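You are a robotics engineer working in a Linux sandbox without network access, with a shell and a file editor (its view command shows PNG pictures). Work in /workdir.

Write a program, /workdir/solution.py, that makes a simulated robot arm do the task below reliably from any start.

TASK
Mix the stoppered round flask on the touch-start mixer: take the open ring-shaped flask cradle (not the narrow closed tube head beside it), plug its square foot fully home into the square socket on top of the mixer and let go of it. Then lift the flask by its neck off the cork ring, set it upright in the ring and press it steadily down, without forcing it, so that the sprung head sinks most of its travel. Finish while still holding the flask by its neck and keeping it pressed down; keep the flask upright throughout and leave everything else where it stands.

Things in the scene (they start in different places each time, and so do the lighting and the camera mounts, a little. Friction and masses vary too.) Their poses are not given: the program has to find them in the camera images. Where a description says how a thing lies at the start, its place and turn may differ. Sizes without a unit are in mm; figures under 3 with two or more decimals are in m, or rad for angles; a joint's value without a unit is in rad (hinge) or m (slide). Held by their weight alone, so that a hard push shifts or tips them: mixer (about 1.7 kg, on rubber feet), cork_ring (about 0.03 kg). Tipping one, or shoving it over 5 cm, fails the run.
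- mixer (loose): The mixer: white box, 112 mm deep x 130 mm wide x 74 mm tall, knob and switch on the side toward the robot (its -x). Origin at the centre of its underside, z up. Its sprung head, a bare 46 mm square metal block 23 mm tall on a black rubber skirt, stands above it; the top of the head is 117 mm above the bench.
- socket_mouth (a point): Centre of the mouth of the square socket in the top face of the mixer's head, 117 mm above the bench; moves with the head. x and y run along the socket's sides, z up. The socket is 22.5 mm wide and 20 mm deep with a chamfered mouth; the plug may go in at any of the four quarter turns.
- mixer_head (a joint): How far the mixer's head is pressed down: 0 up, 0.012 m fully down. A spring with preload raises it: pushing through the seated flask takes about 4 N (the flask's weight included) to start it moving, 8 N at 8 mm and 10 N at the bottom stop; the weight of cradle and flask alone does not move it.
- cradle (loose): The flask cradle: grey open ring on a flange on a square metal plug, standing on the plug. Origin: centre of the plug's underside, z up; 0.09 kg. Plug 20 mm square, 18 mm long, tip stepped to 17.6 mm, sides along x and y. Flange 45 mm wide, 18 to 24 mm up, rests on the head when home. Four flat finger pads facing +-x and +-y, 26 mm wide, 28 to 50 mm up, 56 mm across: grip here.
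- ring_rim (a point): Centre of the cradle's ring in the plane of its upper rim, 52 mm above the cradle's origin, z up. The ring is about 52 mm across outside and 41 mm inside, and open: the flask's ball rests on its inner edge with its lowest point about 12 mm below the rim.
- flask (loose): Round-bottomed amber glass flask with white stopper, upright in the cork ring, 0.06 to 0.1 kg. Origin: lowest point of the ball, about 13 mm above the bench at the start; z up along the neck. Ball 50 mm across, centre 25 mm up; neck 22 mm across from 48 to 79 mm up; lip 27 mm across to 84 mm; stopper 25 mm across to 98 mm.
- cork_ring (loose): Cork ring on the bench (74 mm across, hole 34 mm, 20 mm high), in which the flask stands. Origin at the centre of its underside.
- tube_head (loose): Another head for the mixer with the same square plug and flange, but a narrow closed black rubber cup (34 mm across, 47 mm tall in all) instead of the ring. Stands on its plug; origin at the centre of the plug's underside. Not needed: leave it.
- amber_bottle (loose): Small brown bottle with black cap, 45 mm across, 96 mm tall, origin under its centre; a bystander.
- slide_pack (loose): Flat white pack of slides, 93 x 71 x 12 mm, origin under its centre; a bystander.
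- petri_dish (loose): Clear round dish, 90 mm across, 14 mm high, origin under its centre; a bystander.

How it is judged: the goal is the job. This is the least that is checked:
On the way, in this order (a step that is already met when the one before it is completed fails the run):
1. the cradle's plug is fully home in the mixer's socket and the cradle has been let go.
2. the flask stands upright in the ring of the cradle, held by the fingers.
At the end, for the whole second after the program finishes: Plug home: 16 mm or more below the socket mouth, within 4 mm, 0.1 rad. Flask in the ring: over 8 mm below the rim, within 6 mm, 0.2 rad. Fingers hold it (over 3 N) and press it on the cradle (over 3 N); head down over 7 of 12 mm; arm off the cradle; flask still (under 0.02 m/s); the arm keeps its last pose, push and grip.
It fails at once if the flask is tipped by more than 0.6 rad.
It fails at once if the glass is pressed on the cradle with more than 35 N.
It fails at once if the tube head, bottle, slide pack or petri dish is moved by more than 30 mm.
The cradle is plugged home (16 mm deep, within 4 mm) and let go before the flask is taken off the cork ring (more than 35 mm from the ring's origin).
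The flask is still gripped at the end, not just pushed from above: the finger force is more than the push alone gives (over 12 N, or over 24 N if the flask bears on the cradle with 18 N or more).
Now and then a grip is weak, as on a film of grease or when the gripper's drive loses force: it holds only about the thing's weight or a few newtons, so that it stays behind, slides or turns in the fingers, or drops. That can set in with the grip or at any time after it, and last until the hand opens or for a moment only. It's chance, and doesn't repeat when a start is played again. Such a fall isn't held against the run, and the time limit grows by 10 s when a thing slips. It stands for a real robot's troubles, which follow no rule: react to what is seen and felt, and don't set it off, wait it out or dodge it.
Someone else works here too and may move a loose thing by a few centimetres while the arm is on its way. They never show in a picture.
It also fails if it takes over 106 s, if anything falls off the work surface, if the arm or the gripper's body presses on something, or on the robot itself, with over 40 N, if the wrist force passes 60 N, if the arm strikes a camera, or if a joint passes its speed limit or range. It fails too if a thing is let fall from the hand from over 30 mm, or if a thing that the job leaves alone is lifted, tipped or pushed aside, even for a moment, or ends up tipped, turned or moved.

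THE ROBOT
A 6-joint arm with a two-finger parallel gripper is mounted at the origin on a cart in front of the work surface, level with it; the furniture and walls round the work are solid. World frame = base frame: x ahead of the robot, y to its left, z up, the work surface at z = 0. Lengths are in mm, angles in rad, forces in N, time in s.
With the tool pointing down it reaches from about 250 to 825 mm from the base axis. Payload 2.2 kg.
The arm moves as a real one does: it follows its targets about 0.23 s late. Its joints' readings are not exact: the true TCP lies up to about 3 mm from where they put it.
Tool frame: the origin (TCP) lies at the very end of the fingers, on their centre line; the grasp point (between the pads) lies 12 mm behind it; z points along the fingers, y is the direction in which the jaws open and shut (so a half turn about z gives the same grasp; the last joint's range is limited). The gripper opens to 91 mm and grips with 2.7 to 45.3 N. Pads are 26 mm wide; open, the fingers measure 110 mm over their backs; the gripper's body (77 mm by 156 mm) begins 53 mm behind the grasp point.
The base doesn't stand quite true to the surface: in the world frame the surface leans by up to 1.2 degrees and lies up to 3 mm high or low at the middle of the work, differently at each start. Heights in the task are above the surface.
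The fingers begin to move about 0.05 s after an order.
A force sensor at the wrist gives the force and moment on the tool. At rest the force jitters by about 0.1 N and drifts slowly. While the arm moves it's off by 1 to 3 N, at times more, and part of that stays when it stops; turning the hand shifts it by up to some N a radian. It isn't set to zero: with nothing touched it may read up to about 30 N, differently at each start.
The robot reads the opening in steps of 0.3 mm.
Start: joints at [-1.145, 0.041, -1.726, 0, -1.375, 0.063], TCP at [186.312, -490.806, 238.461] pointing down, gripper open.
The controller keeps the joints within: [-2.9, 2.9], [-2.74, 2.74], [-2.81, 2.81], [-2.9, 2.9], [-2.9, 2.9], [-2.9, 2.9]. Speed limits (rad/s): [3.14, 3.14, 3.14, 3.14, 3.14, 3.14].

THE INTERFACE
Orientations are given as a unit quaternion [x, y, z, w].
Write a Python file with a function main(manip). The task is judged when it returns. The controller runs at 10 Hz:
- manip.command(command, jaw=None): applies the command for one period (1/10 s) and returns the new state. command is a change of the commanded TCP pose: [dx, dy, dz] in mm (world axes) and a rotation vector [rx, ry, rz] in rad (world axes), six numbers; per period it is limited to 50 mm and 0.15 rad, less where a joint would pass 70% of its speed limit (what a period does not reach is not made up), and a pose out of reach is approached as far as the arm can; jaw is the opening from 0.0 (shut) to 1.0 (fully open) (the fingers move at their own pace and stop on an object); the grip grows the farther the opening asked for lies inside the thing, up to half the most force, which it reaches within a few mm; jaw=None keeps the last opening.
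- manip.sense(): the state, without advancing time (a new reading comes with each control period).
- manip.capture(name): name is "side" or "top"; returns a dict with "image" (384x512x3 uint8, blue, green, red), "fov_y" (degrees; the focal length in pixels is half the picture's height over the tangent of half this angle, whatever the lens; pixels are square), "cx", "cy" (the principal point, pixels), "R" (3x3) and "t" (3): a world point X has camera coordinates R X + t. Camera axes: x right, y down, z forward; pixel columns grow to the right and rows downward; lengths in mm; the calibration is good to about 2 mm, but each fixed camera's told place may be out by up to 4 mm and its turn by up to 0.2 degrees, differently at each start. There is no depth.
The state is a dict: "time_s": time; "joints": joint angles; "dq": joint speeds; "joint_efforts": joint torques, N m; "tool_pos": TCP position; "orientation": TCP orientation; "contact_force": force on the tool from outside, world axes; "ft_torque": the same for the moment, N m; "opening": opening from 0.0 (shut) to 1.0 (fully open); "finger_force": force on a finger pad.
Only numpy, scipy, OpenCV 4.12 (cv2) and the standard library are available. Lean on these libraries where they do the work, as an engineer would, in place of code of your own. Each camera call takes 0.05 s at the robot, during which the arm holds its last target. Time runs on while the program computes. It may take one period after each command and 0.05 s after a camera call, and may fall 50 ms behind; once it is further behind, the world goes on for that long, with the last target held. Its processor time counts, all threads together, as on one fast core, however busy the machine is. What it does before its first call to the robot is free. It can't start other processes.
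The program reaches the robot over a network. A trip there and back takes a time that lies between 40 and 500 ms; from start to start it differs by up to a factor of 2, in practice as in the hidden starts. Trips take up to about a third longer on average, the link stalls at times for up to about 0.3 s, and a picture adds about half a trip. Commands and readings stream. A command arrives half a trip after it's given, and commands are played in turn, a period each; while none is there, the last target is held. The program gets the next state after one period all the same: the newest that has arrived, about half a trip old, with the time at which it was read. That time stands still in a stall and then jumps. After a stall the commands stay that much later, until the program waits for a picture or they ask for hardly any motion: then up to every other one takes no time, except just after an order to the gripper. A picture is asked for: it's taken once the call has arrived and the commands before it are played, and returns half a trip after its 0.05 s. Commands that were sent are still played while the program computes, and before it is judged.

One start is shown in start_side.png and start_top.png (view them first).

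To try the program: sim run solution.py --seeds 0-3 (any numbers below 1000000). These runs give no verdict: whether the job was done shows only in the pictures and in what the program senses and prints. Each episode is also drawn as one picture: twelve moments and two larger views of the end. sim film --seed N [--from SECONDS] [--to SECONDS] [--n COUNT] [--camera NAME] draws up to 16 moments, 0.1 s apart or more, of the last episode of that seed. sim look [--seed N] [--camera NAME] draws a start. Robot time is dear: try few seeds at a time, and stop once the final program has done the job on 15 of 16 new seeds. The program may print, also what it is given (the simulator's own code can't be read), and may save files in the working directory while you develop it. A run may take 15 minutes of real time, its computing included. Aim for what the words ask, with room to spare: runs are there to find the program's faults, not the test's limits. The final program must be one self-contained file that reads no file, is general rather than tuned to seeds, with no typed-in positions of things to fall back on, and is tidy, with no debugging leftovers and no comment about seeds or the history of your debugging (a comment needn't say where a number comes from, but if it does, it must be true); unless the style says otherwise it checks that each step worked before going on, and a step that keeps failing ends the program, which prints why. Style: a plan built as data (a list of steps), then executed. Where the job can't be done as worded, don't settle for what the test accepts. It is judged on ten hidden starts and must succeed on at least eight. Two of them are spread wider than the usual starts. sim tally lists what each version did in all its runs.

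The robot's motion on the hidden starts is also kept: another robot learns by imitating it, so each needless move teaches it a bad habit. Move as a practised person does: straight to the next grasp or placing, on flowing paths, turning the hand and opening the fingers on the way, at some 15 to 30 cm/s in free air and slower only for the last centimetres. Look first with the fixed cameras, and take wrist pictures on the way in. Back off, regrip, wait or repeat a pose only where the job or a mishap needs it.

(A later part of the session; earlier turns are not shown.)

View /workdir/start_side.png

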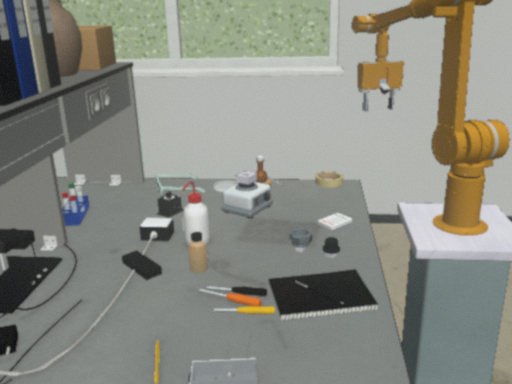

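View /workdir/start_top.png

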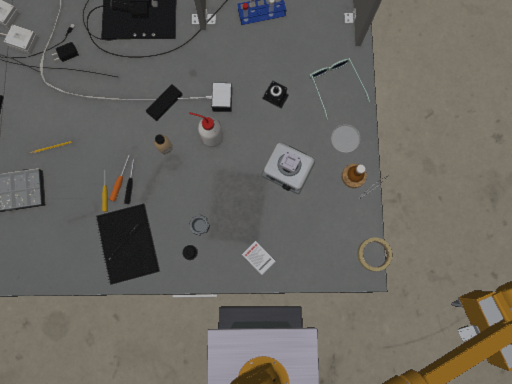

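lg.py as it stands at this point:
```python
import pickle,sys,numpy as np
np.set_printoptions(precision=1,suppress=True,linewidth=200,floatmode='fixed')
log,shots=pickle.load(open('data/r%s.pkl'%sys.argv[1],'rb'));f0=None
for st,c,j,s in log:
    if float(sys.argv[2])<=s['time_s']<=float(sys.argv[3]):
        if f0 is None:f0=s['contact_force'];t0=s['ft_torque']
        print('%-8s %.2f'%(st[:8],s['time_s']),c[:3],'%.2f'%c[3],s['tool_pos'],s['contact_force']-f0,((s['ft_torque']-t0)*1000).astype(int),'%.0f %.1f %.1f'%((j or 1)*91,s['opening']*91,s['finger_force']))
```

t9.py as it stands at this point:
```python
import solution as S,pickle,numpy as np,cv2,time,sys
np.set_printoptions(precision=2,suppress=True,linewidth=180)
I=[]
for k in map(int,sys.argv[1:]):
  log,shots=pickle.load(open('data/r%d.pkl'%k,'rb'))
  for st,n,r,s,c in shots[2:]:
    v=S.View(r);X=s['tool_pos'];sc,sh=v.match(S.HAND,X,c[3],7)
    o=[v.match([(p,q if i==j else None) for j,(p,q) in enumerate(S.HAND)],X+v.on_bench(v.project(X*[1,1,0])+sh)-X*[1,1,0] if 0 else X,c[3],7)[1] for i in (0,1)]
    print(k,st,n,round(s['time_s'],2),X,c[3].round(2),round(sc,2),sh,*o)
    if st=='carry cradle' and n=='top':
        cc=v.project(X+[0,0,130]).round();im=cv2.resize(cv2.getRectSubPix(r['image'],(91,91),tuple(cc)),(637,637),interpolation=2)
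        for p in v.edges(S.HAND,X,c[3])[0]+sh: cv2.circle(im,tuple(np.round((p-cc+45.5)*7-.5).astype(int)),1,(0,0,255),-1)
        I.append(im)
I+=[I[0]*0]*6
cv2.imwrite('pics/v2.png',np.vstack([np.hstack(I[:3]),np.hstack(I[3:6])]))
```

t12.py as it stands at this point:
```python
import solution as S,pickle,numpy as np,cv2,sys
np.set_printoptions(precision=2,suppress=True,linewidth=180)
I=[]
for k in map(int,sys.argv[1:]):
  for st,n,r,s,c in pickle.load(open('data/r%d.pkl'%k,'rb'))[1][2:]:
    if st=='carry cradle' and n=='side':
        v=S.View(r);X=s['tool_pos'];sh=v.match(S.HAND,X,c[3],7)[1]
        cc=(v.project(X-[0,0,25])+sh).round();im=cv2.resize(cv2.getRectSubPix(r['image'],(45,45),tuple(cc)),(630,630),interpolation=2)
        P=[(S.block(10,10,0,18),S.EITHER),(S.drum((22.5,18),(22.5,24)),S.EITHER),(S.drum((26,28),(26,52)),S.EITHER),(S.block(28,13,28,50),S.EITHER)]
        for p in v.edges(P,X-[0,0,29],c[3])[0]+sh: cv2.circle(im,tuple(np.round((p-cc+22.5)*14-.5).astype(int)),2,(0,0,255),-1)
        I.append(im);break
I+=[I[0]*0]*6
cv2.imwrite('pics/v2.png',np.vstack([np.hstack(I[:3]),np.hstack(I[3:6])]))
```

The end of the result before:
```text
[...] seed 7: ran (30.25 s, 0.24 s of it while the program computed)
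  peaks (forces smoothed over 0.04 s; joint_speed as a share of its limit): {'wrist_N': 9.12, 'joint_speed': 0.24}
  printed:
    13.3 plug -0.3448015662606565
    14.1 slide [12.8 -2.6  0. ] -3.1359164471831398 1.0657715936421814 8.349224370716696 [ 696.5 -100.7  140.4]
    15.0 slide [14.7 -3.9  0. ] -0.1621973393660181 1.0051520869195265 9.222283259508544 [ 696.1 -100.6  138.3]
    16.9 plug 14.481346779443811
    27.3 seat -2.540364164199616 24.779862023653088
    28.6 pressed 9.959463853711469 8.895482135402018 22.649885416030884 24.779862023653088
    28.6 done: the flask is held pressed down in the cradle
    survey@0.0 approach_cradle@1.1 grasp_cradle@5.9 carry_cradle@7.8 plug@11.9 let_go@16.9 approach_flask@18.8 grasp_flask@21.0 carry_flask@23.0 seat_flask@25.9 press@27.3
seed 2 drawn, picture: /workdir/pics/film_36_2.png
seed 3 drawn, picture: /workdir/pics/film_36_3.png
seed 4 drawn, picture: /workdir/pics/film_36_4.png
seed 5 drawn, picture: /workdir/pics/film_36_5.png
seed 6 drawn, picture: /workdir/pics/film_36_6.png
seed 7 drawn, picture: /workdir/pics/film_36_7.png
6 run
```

View /workdir/pics/film_36_7.png

```bash
cd /workdir; python3 lg.py 7 11 17.5; python3 lg.py 5 9 11.7; python3 lg.py 6 20.8 24; python3 t9.py 2 3 4 5 6 7 | grep -v flask; python3 t12.py 2 3 4 5 6 7
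```

View /workdir/pics/v2.png

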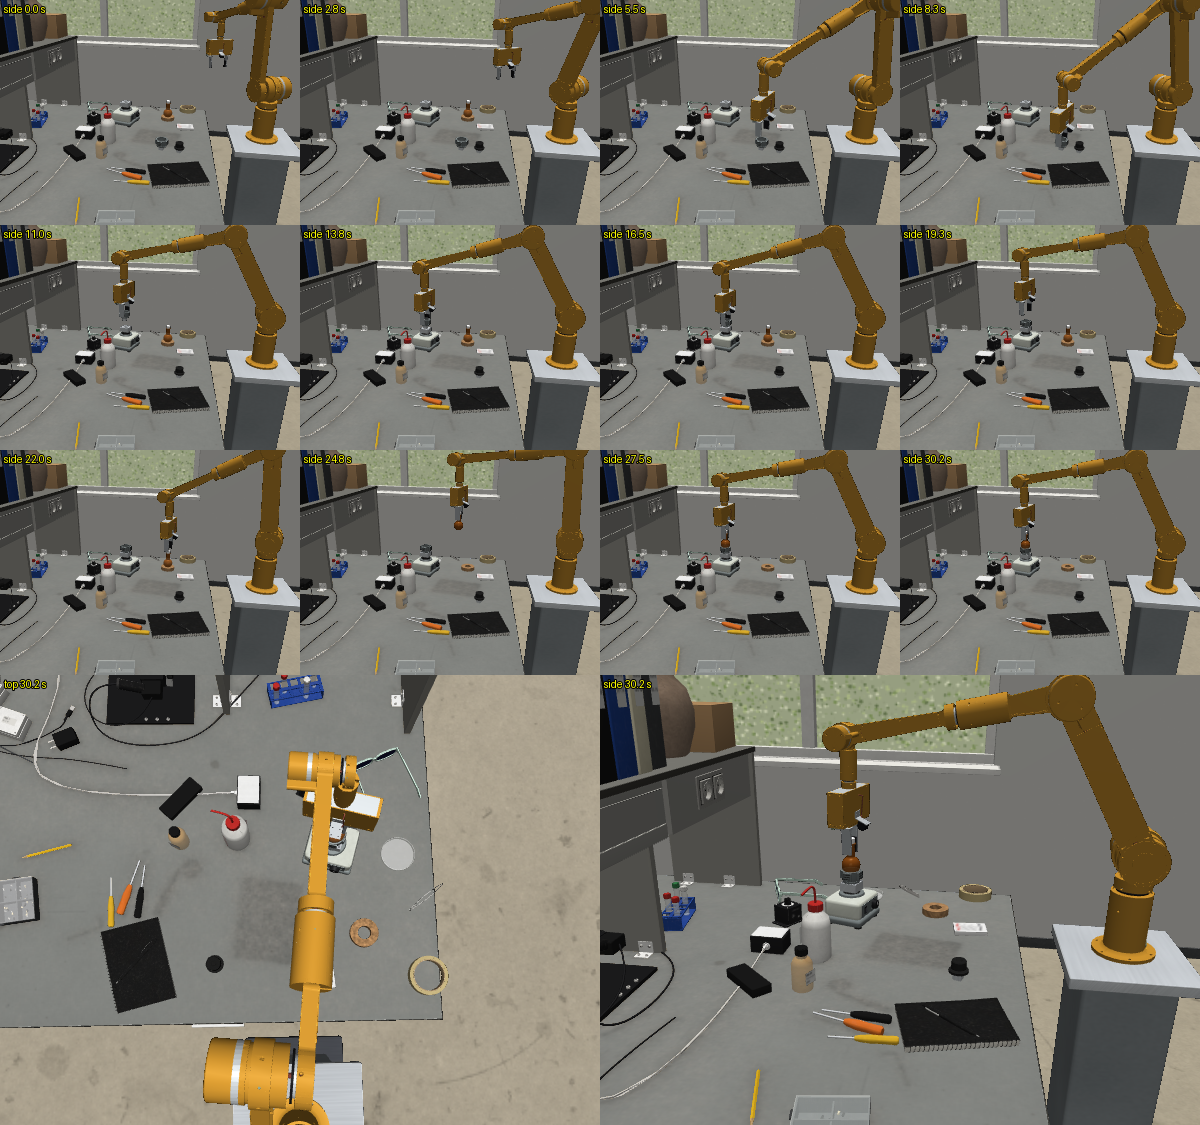

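```text
plug     12.08 [695.9 -98.8 170.6] -0.26 [695.9 -97.2 176.5] [0.0 0.0 0.0] [0 0 0] 42 55.7 22.6
plug     12.16 [ 695.9 -100.3  165.6] -0.26 [695.9 -97.2 176.5] [ 0.1 -0.1  0.1] [-19   6  -2] 42 55.7 22.6
plug     12.24 [ 695.9 -100.3  160.6] -0.26 [695.9 -97.2 176.5] [-0.1  0.0 -0.0] [ 0 10  7] 42 55.7 22.6
plug     12.39 [ 695.9 -100.3  155.6] -0.26 [695.9 -97.2 176.4] [-0.1  0.1  0.3] [18  8 10] 42 55.7 22.6
plug     12.49 [ 695.9 -100.3  150.6] -0.26 [696.2 -97.8 175.0] [-0.4  0.4  0.3] [14 12  1] 42 55.7 22.6
plug     12.60 [ 695.9 -100.3  145.6] -0.26 [696.1 -99.1 171.1] [ 0.0 -0.0 -0.4] [ 0 11 -4] 42 55.7 22.6
plug     12.70 [ 695.9 -100.3  142.1] -0.26 [ 696.0 -100.1  166.5] [-0.7  0.2  0.2] [-5 24  6] 42 55.7 22.6
plug     12.76 [ 695.9 -100.3  140.3] -0.26 [ 696.0 -100.4  163.7] [-0.3  0.2  0.1] [-3  1 -1] 42 55.7 22.6
plug     12.86 [ 695.9 -100.3  139.4] -0.26 [ 696.0 -100.6  158.8] [-0.2  0.4 -0.0] [-4 28 -6] 42 55.7 22.6
plug     12.99 [ 695.9 -100.3  138.9] -0.26 [ 696.0 -100.6  152.3] [-0.3  0.4 -0.1] [ 2 13  5] 42 55.7 22.6
plug     13.09 [ 695.9 -100.3  138.7] -0.26 [ 696.0 -100.6  147.8] [-0.5  0.1  0.3] [  0  11 -14] 42 55.7 22.6
plug     13.19 [ 695.9 -100.3  137.7] -0.26 [ 696.4 -100.7  145.9] [-2.0  0.2  5.9] [ 45 354  12] 42 55.7 22.6
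plug     13.27 [ 695.9 -100.3  137.3] -0.26 [ 696.4 -100.7  144.6] [-2.3  0.4  6.2] [ 54 401  -2] 42 55.7 22.6
plug     13.39 [ 695.9 -100.3  137.3] -0.26 [ 696.4 -100.7  142.8] [-2.7  0.6  7.2] [122 448  -4] 42 55.7 22.6
plug     13.49 [ 695.9 -100.3  137.3] -0.26 [ 696.5 -100.7  142.2] [-2.7  0.9  7.8] [150 477 -17] 42 55.7 22.6
plug     13.57 [ 695.9 -100.3  137.3] -0.26 [ 696.5 -100.7  141.7] [-2.8  0.9  7.9] [153 523   0] 42 55.7 22.6
plug     13.68 [ 695.9 -100.3  137.3] -0.26 [ 696.5 -100.7  141.1] [-3.0  1.0  8.0] [184 530   9] 42 55.7 22.6
plug     13.77 [ 695.9 -100.3  137.3] -0.26 [ 696.5 -100.7  140.8] [-3.1  1.0  8.4] [199 532   6] 42 55.7 22.6
plug     13.86 [ 695.9 -100.3  137.3] -0.26 [ 696.5 -100.7  140.6] [-3.2  1.1  8.3] [203 554   1] 42 55.7 22.6
plug     13.98 [ 695.9 -100.3  137.3] -0.26 [ 696.5 -100.7  140.5] [-3.1  1.2  8.4] [189 565   6] 42 55.7 22.6
plug     14.07 [ 695.9 -100.3  137.3] -0.26 [ 696.5 -100.7  140.4] [-3.2  1.0  8.5] [210 569   3] 42 55.7 22.6
plug     14.18 [ 694.1 -100.0  137.3] -0.26 [ 696.5 -100.7  140.4] [-3.1  1.1  8.6] [205 573  13] 42 55.7 22.6
plug     14.30 [ 694.1 -100.0  137.3] -0.26 [ 696.5 -100.7  140.4] [-3.1  1.1  8.4] [188 541   0] 42 55.7 22.6
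plug     14.40 [ 694.1 -100.0  137.3] -0.26 [ 696.5 -100.7  140.4] [-3.1  1.1  8.6] [214 564   4] 42 55.7 22.6
plug     14.49 [ 694.1 -100.0  137.3] -0.26 [ 696.5 -100.7  140.4] [-3.3  1.1  8.4] [191 570   8] 42 55.7 22.6
plug     14.59 [ 694.1 -100.0  137.3] -0.26 [ 696.4 -100.6  140.0] [-2.1  1.3  8.7] [179 361  10] 42 55.7 22.6
plug     14.69 [ 694.1 -100.0  137.3] -0.26 [ 696.2 -100.6  139.1] [-0.9  1.0  9.0] [186  53   9] 42 55.7 22.6
plug     14.79 [ 694.1 -100.0  137.3] -0.26 [ 696.2 -100.6  138.6] [-0.3  1.1  9.3] [ 170 -106    4] 42 55.7 22.6
plug     14.90 [ 694.1 -100.0  137.3] -0.26 [ 696.1 -100.6  138.4] [0.2 1.1 9.5] [ 170 -156   23] 42 55.7 22.6
plug     15.00 [ 694.1 -100.0  137.3] -0.26 [ 696.1 -100.6  138.3] [0.3 1.0 9.4] [ 168 -171    9] 42 55.7 22.6
plug     15.09 [692.4 -99.5 137.3] -0.26 [ 696.1 -100.6  138.2] [0.3 0.8 9.6] [ 181 -197    6] 42 55.7 22.6
plug     15.19 [692.4 -99.5 137.3] -0.26 [ 696.1 -100.6  138.2] [0.2 1.0 9.5] [ 177 -211    6] 42 55.7 22.6
plug     15.28 [692.4 -99.5 137.3] -0.26 [ 696.1 -100.6  138.2] [0.2 0.8 9.5] [ 164 -208   26] 42 55.7 22.6
plug     15.39 [692.4 -99.5 137.3] -0.26 [ 696.1 -100.6  138.2] [0.5 0.8 9.6] [ 160 -202   -3] 42 55.7 22.6
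plug     15.47 [692.4 -99.5 137.3] -0.26 [ 696.0 -100.6  137.9] [1.0 1.0 9.6] [ 180 -351   19] 42 55.7 22.6
plug     15.59 [692.4 -99.5 137.3] -0.26 [ 695.5 -100.6  137.2] [ 1.2 -0.1  9.6] [ -75 -466    2] 42 55.7 22.6
plug     15.68 [692.4 -99.5 137.3] -0.26 [ 693.9 -100.4  135.6] [-1.1  0.4 -0.6] [  9 105  20] 42 55.7 22.6
plug     15.80 [692.4 -99.5 137.3] -0.26 [ 692.5 -100.3  134.0] [ 3.3 -0.6 -1.1] [-211 -780  -17] 42 55.7 22.6
plug     15.89 [692.4 -99.5 137.3] -0.26 [ 692.6 -100.3  134.8] [ 2.0 -0.4 -0.5] [-147 -493  -13] 42 55.7 22.6
plug     15.99 [ 692.6 -100.3  132.3] -0.26 [ 692.7 -100.3  136.1] [0.1 0.2 0.1] [ -52 -105   -1] 42 55.7 22.6
plug     16.08 [ 692.6 -100.3  128.7] -0.26 [ 692.8 -100.3  137.0] [-0.5 -0.1  0.2] [-3 -1 25] 42 55.7 22.6
plug     16.16 [ 692.6 -100.3  127.4] -0.26 [ 692.9 -100.3  137.4] [-0.5  0.3  0.1] [ 6 22  9] 42 55.7 22.6
plug     16.23 [ 692.6 -100.3  126.9] -0.26 [ 692.9 -100.3  137.7] [-0.4  0.1 -0.3] [ 0 13  2] 42 55.7 22.6
plug     16.40 [ 692.6 -100.3  126.8] -0.26 [ 692.6 -100.3  137.3] [ 1.2 -0.3  0.1] [ -77 -321  -16] 42 55.7 22.6
plug     16.50 [ 692.6 -100.3  126.6] -0.26 [ 692.5 -100.3  136.6] [ 1.7 -0.3  0.5] [-112 -382   -9] 42 55.7 22.6
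plug     16.58 [ 692.6 -100.3  126.1] -0.26 [ 692.6 -100.3  135.4] [ 0.7 -0.2  0.5] [ -62 -232    3] 42 55.7 22.6
plug     16.68 [ 692.6 -100.3  125.2] -0.26 [ 692.6 -100.3  133.0] [1.3 0.1 0.3] [ -69 -232   -4] 42 55.7 22.6
plug     16.80 [ 692.6 -100.3  123.9] -0.26 [ 692.7 -100.3  130.9] [0.1 0.3 5.0] [ 97 -49  18] 42 56.0 22.6
plug     16.88 [ 692.6 -100.3  123.2] -0.26 [ 692.8 -100.3  130.4] [-0.9  0.1  5.6] [115 152  10] 42 56.0 22.6
let go   16.93 [ 692.6 -100.3  123.2] -0.26 [ 692.8 -100.3  129.9] [-1.6  0.6  5.7] [133 199  25] 78 56.0 22.6
let go   17.09 [ 692.6 -100.3  123.2] -0.26 [ 693.1 -100.4  128.8] [-1.6  0.2  6.4] [112 270  16] 78 56.0 22.6
let go   17.18 [ 692.6 -100.3  123.2] -0.26 [ 693.2 -100.4  128.3] [-1.2  0.4  7.0] [ 98 181   9] 78 56.0 22.6
let go   17.28 [ 692.6 -100.3  123.2] -0.26 [ 693.2 -100.4  127.2] [-0.9  0.1  7.2] [133 140  17] 78 56.0 22.6
let go   17.40 [ 692.6 -100.3  123.2] -0.26 [ 692.3 -100.3  124.3] [-0.6 -0.0  0.9] [11 31 12] 78 64.2 0.0
let go   17.48 [ 692.6 -100.3  123.6] -0.26 [ 692.0 -100.2  123.4] [-0.5 -0.2  0.7] [-13   0   2] 78 72.2 0.0
carry cr 9.05 [661.6 -69.2 181.0] -0.21 [604.5 -12.5 227.9] [0.0 0.0 0.0] [0 0 0] 42 55.7 22.6
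carry cr 9.18 [661.6 -69.2 174.0] -0.20 [628.0 -35.1 225.6] [0.2 0.3 0.8] [-41 -24  21] 42 55.7 22.6
carry cr 9.28 [661.6 -69.2 171.3] -0.20 [642.6 -50.5 218.6] [ 1.1 -0.8  0.0] [-64 -79  40] 42 55.7 22.6
carry cr 9.28 [661.6 -69.2 171.0] -0.20 [643.3 -51.5 217.7] [ 0.5 -0.5 -0.0] [-56 -66  46] 42 55.7 22.6
carry cr 9.47 [661.6 -69.2 171.0] -0.20 [656.1 -64.9 193.5] [-0.2 -0.4 -1.0] [-29  -3  40] 42 55.7 22.6
carry cr 9.57 [661.6 -69.2 171.0] -0.20 [659.8 -67.0 185.7] [ 0.4  0.0 -0.7] [-28 -11  52] 42 55.7 22.6
plug     10.47 [663.0 -70.8 166.0] -0.20 [661.8 -69.6 171.9] [ 0.5  0.2 -0.6] [-1 -9 31] 42 55.7 22.6
plug     10.54 [663.0 -70.8 161.0] -0.20 [661.8 -69.6 171.8] [ 0.4  0.3 -0.5] [ 0 -7 35] 42 55.7 22.6
plug     10.67 [663.0 -70.8 156.0] -0.20 [661.8 -69.6 171.7] [ 0.3  0.3 -0.6] [-8 -7 36] 42 55.7 22.6
plug     10.77 [663.0 -70.8 151.0] -0.20 [662.4 -70.0 170.4] [ 0.6  0.4 -0.5] [-1 21 39] 42 55.7 22.6
plug     10.87 [663.0 -70.8 146.0] -0.20 [662.9 -70.6 166.9] [ 0.3 -0.0 -0.6] [-18  -8  42] 42 55.7 22.6
plug     10.97 [663.0 -70.8 141.0] -0.20 [662.9 -70.9 162.1] [ 0.4  0.3 -0.3] [-14 -11  26] 42 55.7 22.6
plug     11.06 [663.0 -70.8 138.3] -0.20 [662.9 -71.0 157.7] [ 0.7  0.1 -0.4] [-20 -25  23] 42 55.7 22.6
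plug     11.14 [663.0 -70.8 136.9] -0.20 [663.0 -71.1 153.9] [ 0.8  0.5 -0.5] [ -7 -18  45] 42 55.7 22.6
plug     11.26 [663.0 -70.8 136.2] -0.20 [663.1 -71.1 148.4] [ 0.1  0.5 -0.6] [ -5 -23  37] 42 55.7 22.6
plug     11.37 [663.0 -70.8 135.9] -0.20 [663.0 -71.1 143.8] [-0.4  0.3  3.5] [ 2 43 39] 42 55.7 22.6
plug     11.46 [663.0 -70.8 135.7] -0.20 [663.7 -71.1 142.4] [-0.8  0.1  5.4] [-29 145  45] 42 55.7 22.6
plug     11.57 [663.0 -70.8 135.7] -0.20 [663.8 -71.1 140.7] [-0.9  0.4  6.0] [ 34 209  42] 42 55.7 22.6
plug     11.65 [663.0 -70.8 135.7] -0.20 [663.8 -71.1 139.7] [-0.8  0.6  6.8] [ 72 252  35] 42 55.7 22.6
seat fla 20.93 [515.6   1.8 232.2] -1.70 [516.0   1.2 240.7] [0.0 0.0 0.0] [0 0 0] 12 25.1 24.9
seat fla 21.04 [515.6   1.8 227.2] -1.70 [515.9   1.4 239.5] [-0.2 -0.3 -0.2] [ -2 -12  -2] 12 25.1 24.9
seat fla 21.16 [515.6   1.8 222.2] -1.70 [515.8   1.5 238.7] [-0.1 -0.0 -0.3] [ -6  -8 -15] 12 25.1 24.9
seat fla 21.23 [515.6   1.8 217.2] -1.70 [515.8   1.5 238.3] [0.0 0.1 0.0] [ 0 -9  3] 12 25.1 24.9
seat fla 21.35 [515.6   1.8 212.2] -1.70 [515.9   1.5 235.7] [-0.1  0.3  0.0] [-1 -4  0] 12 25.1 24.9
seat fla 21.43 [515.6   1.8 207.2] -1.70 [515.8   1.5 233.0] [-0.1  0.2 -0.1] [6 3 9] 12 25.1 24.9
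seat fla 21.52 [515.6   1.8 202.2] -1.70 [515.7   1.5 228.7] [0.0 0.4 0.3] [ 9 -4 -7] 12 25.1 24.9
seat fla 21.65 [515.6   1.8 199.7] -1.70 [515.6   1.5 223.0] [-0.2  0.0 -0.2] [ -7 -18   9] 12 25.1 24.9
seat fla 21.76 [515.6   1.8 198.5] -1.70 [515.7   1.5 218.7] [-0.2 -0.1  0.4] [ 6 -2 -9] 12 25.1 24.9
seat fla 21.85 [515.6   1.8 197.8] -1.70 [515.8   1.5 214.8] [0.1 0.3 0.4] [-11 -22  -8] 12 25.1 24.9
seat fla 21.92 [515.6   1.8 197.5] -1.70 [515.8   1.5 211.7] [-0.1  0.6  0.2] [  7   0 -18] 12 25.1 24.9
seat fla 22.06 [515.6   1.8 197.4] -1.70 [515.8   1.5 205.4] [ 0.2  0.1 -0.0] [ 35 -67 -12] 12 25.1 24.8
seat fla 22.15 [515.6   1.8 195.9] -1.70 [516.0   1.5 202.9] [ 0.2 -0.5  4.5] [  4 -61  -6] 12 25.1 24.6
seat fla 22.23 [515.6   1.8 195.2] -1.70 [516.2   1.5 202.0] [-0.8  0.2  4.7] [ 16 111  12] 12 25.1 24.5
press    22.32 [515.6   1.8 193.7] -1.70 [516.2   1.5 200.8] [-1.1  0.2  5.2] [23 87 -7] 12 25.1 24.4
press    22.43 [515.6   1.8 192.2] -1.70 [516.2   1.5 199.7] [-0.3  0.1  5.5] [ 25  56 -12] 12 25.1 24.4
press    22.50 [515.6   1.8 190.7] -1.70 [516.2   1.5 199.3] [-0.4  0.0  5.7] [ 23  48 -11] 12 25.1 24.4
press    22.63 [515.6   1.8 190.7] -1.70 [516.1   1.5 198.1] [-0.6  0.5  6.2] [ 14  68 -15] 12 25.1 24.4
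press    22.74 [515.6   1.8 190.7] -1.70 [516.2   1.5 197.2] [-0.4  0.4  6.7] [ 20  97 -16] 12 25.1 24.3
press    22.84 [515.6   1.8 190.7] -1.70 [516.2   1.5 196.1] [-0.5  0.5  7.5] [ 40 146 -21] 12 25.1 24.3
press    22.93 [515.6   1.8 190.7] -1.70 [516.2   1.5 195.1] [-0.9  0.4  7.9] [ 22 156  15] 12 25.1 24.2
press    23.05 [515.6   1.8 190.7] -1.70 [516.3   1.5 193.7] [-1.0  0.2  8.8] [ 31 203   3] 12 25.1 24.2
press    23.15 [515.6   1.8 190.7] -1.70 [516.3   1.5 193.2] [-1.2  0.1  8.6] [ 47 217 -10] 12 25.1 24.2
press    23.24 [515.6   1.8 190.7] -1.70 [516.3   1.5 193.1] [-1.0 -0.1  8.9] [ 35 215  -4] 12 25.1 24.1
press    23.33 [515.6   1.8 190.7] -1.70 [516.3   1.5 193.0] [-1.0  0.0  8.8] [ 45 231 -16] 12 25.1 24.1
press    23.42 [515.6   1.8 190.7] -1.70 [516.3   1.5 192.9] [-1.2 -0.0  8.9] [ 40 230   5] 12 25.1 24.1
press    23.55 [515.6   1.8 190.7] -1.70 [516.3   1.5 192.9] [-1.1 -0.0  9.1] [ 45 236   1] 12 25.1 24.1
2 approach cradle side 5.65 [626.58 243.27  84.43] 0.2 0.64 [-2.   2.9] [-2.1  2.9] [-1.6  3.2]
2 approach cradle top 6.16 [626.57 243.5   83.64] 0.2 0.44 [-0.8 -0.9] [-0.8 -0.9] [-1.  -0.8]
2 approach cradle top 6.62 [627.17 243.78  84.21] 0.2 0.44 [-0.7 -0.6] [-0.6 -0.6] [-0.3 -0.6]
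2 approach cradle side 7.69 [638.43 232.71  89.77] 0.2 0.66 [-1.   5.2] [-1.   5.2] [-0.6  5.2]
2 carry cradle side 12.81 [644.23  29.98 171.82] -0.41 0.59 [-2.   3.7] [-2.1  3. ] [-1.6  3.9]
2 carry cradle top 13.2 [644.13  29.77 171.35] -0.41 0.42 [-0.4 -0.8] [-0.6 -0.8] [-0.8 -1.1]
3 approach cradle side 5.48 [608.6  162.83  91.31] -0.09 0.64 [ 1.1 -0.6] [ 1.1 -0.9] [ 1.  -0.2]
3 approach cradle top 5.97 [608.6  163.04  90.75] -0.09 0.44 [0.9 0.5] [0.7 0.6] [0.9 0.5]
3 approach cradle top 6.51 [608.6  163.04  90.72] -0.09 0.44 [0.6 0.5] [0.7 0.6] [1.  0.5]
3 approach cradle side 7.7 [598.76 185.91  89.87] -0.09 0.64 [-0.3 -0.8] [-0.4 -1.1] [-0.3 -0.6]
3 carry cradle side 12.6 [587.89   9.83 173.76] 0.09 0.65 [ 0.4 -1.3] [ 0.4 -1.2] [ 0.6 -1.4]
3 carry cradle top 13.09 [587.75   9.59 173.11] 0.09 0.49 [0.5 0.1] [0.7 0.1] [0.3 0.1]
4 approach cradle side 5.51 [556.66 186.08  93.19] -0.94 0.52 [-0.7  1. ] [-0.4  0.2] [-0.6  1.2]
4 approach cradle top 5.97 [556.73 186.41  92.24] -0.94 0.54 [-0.9  1.4] [-0.7  1.1] [-1.   1.7]
4 carry cradle side 11.26 [ 624.69 -107.19  178.18] -0.43 0.54 [-1.4  1.2] [-1.3  0.8] [-1.5  1.4]
4 carry cradle top 11.73 [ 624.56 -107.4   177.61] -0.43 0.42 [-1.7  2.1] [-1.4  2. ] [-1.8  2.1]
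5 approach cradle side 4.83 [494.86  94.59  88.82] -0.37 0.53 [0.5 1.2] [0.2 0.5] [-0.1  1.6]
5 approach cradle top 5.17 [494.9   94.83  88.26] -0.37 0.41 [0.  0.1] [-0.1 -0.3] [0.2 0.6]
5 carry cradle side 9.98 [662.48 -69.33 173.53] -0.2 0.57 [-0.5  0.9] [-0.6  0.4] [-0.2  1. ]
5 carry cradle top 10.37 [661.84 -69.58 171.98] -0.2 0.48 [-0.5  0.6] [-0.6  0.5] [-0.4  0.6]
6 approach cradle side 5.2 [555.09 137.92  91.47] -1.53 0.57 [0.9 1.1] [0.8 0.8] [1.  1.3]
6 approach cradle top 5.67 [555.09 138.14  90.86] -1.53 0.55 [-0.7  0.8] [-1.   0.5] [-0.2  0.8]
6 carry cradle side 10.27 [516.76   0.93 178.62] -1.7 0.54 [0.5 0.7] [0.5 0.4] [0.6 0.9]
6 carry cradle top 10.79 [516.58   0.6  177.8 ] -1.7 0.53 [-0.4  0.5] [-0.2  0.4] [-0.7  0.8]
7 approach cradle side 5.41 [474.76 191.17  89.69] -0.33 0.62 [0.3 1.8] [0.3 1.6] [0.9 1.7]
7 approach cradle top 5.88 [475.49 191.76  89.71] -0.33 0.45 [0.2 1.1] [0.6 0.7] [0.6 1.8]
7 carry cradle side 11.3 [696.45 -96.89 177.86] -0.26 0.57 [-0.5  1.1] [-0.5  0.8] [-0.5  1.3]
7 carry cradle top 11.93 [695.92 -97.18 176.51] -0.26 0.49 [-1.   0.9] [-0.9  0.9] [-1.   0.9]
7 let go side 18.8 [ 693.   -100.91  193.75] -0.26 0.56 [-0.4  4.4] [-0.5  4.1] [-0.1  4.5]
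```

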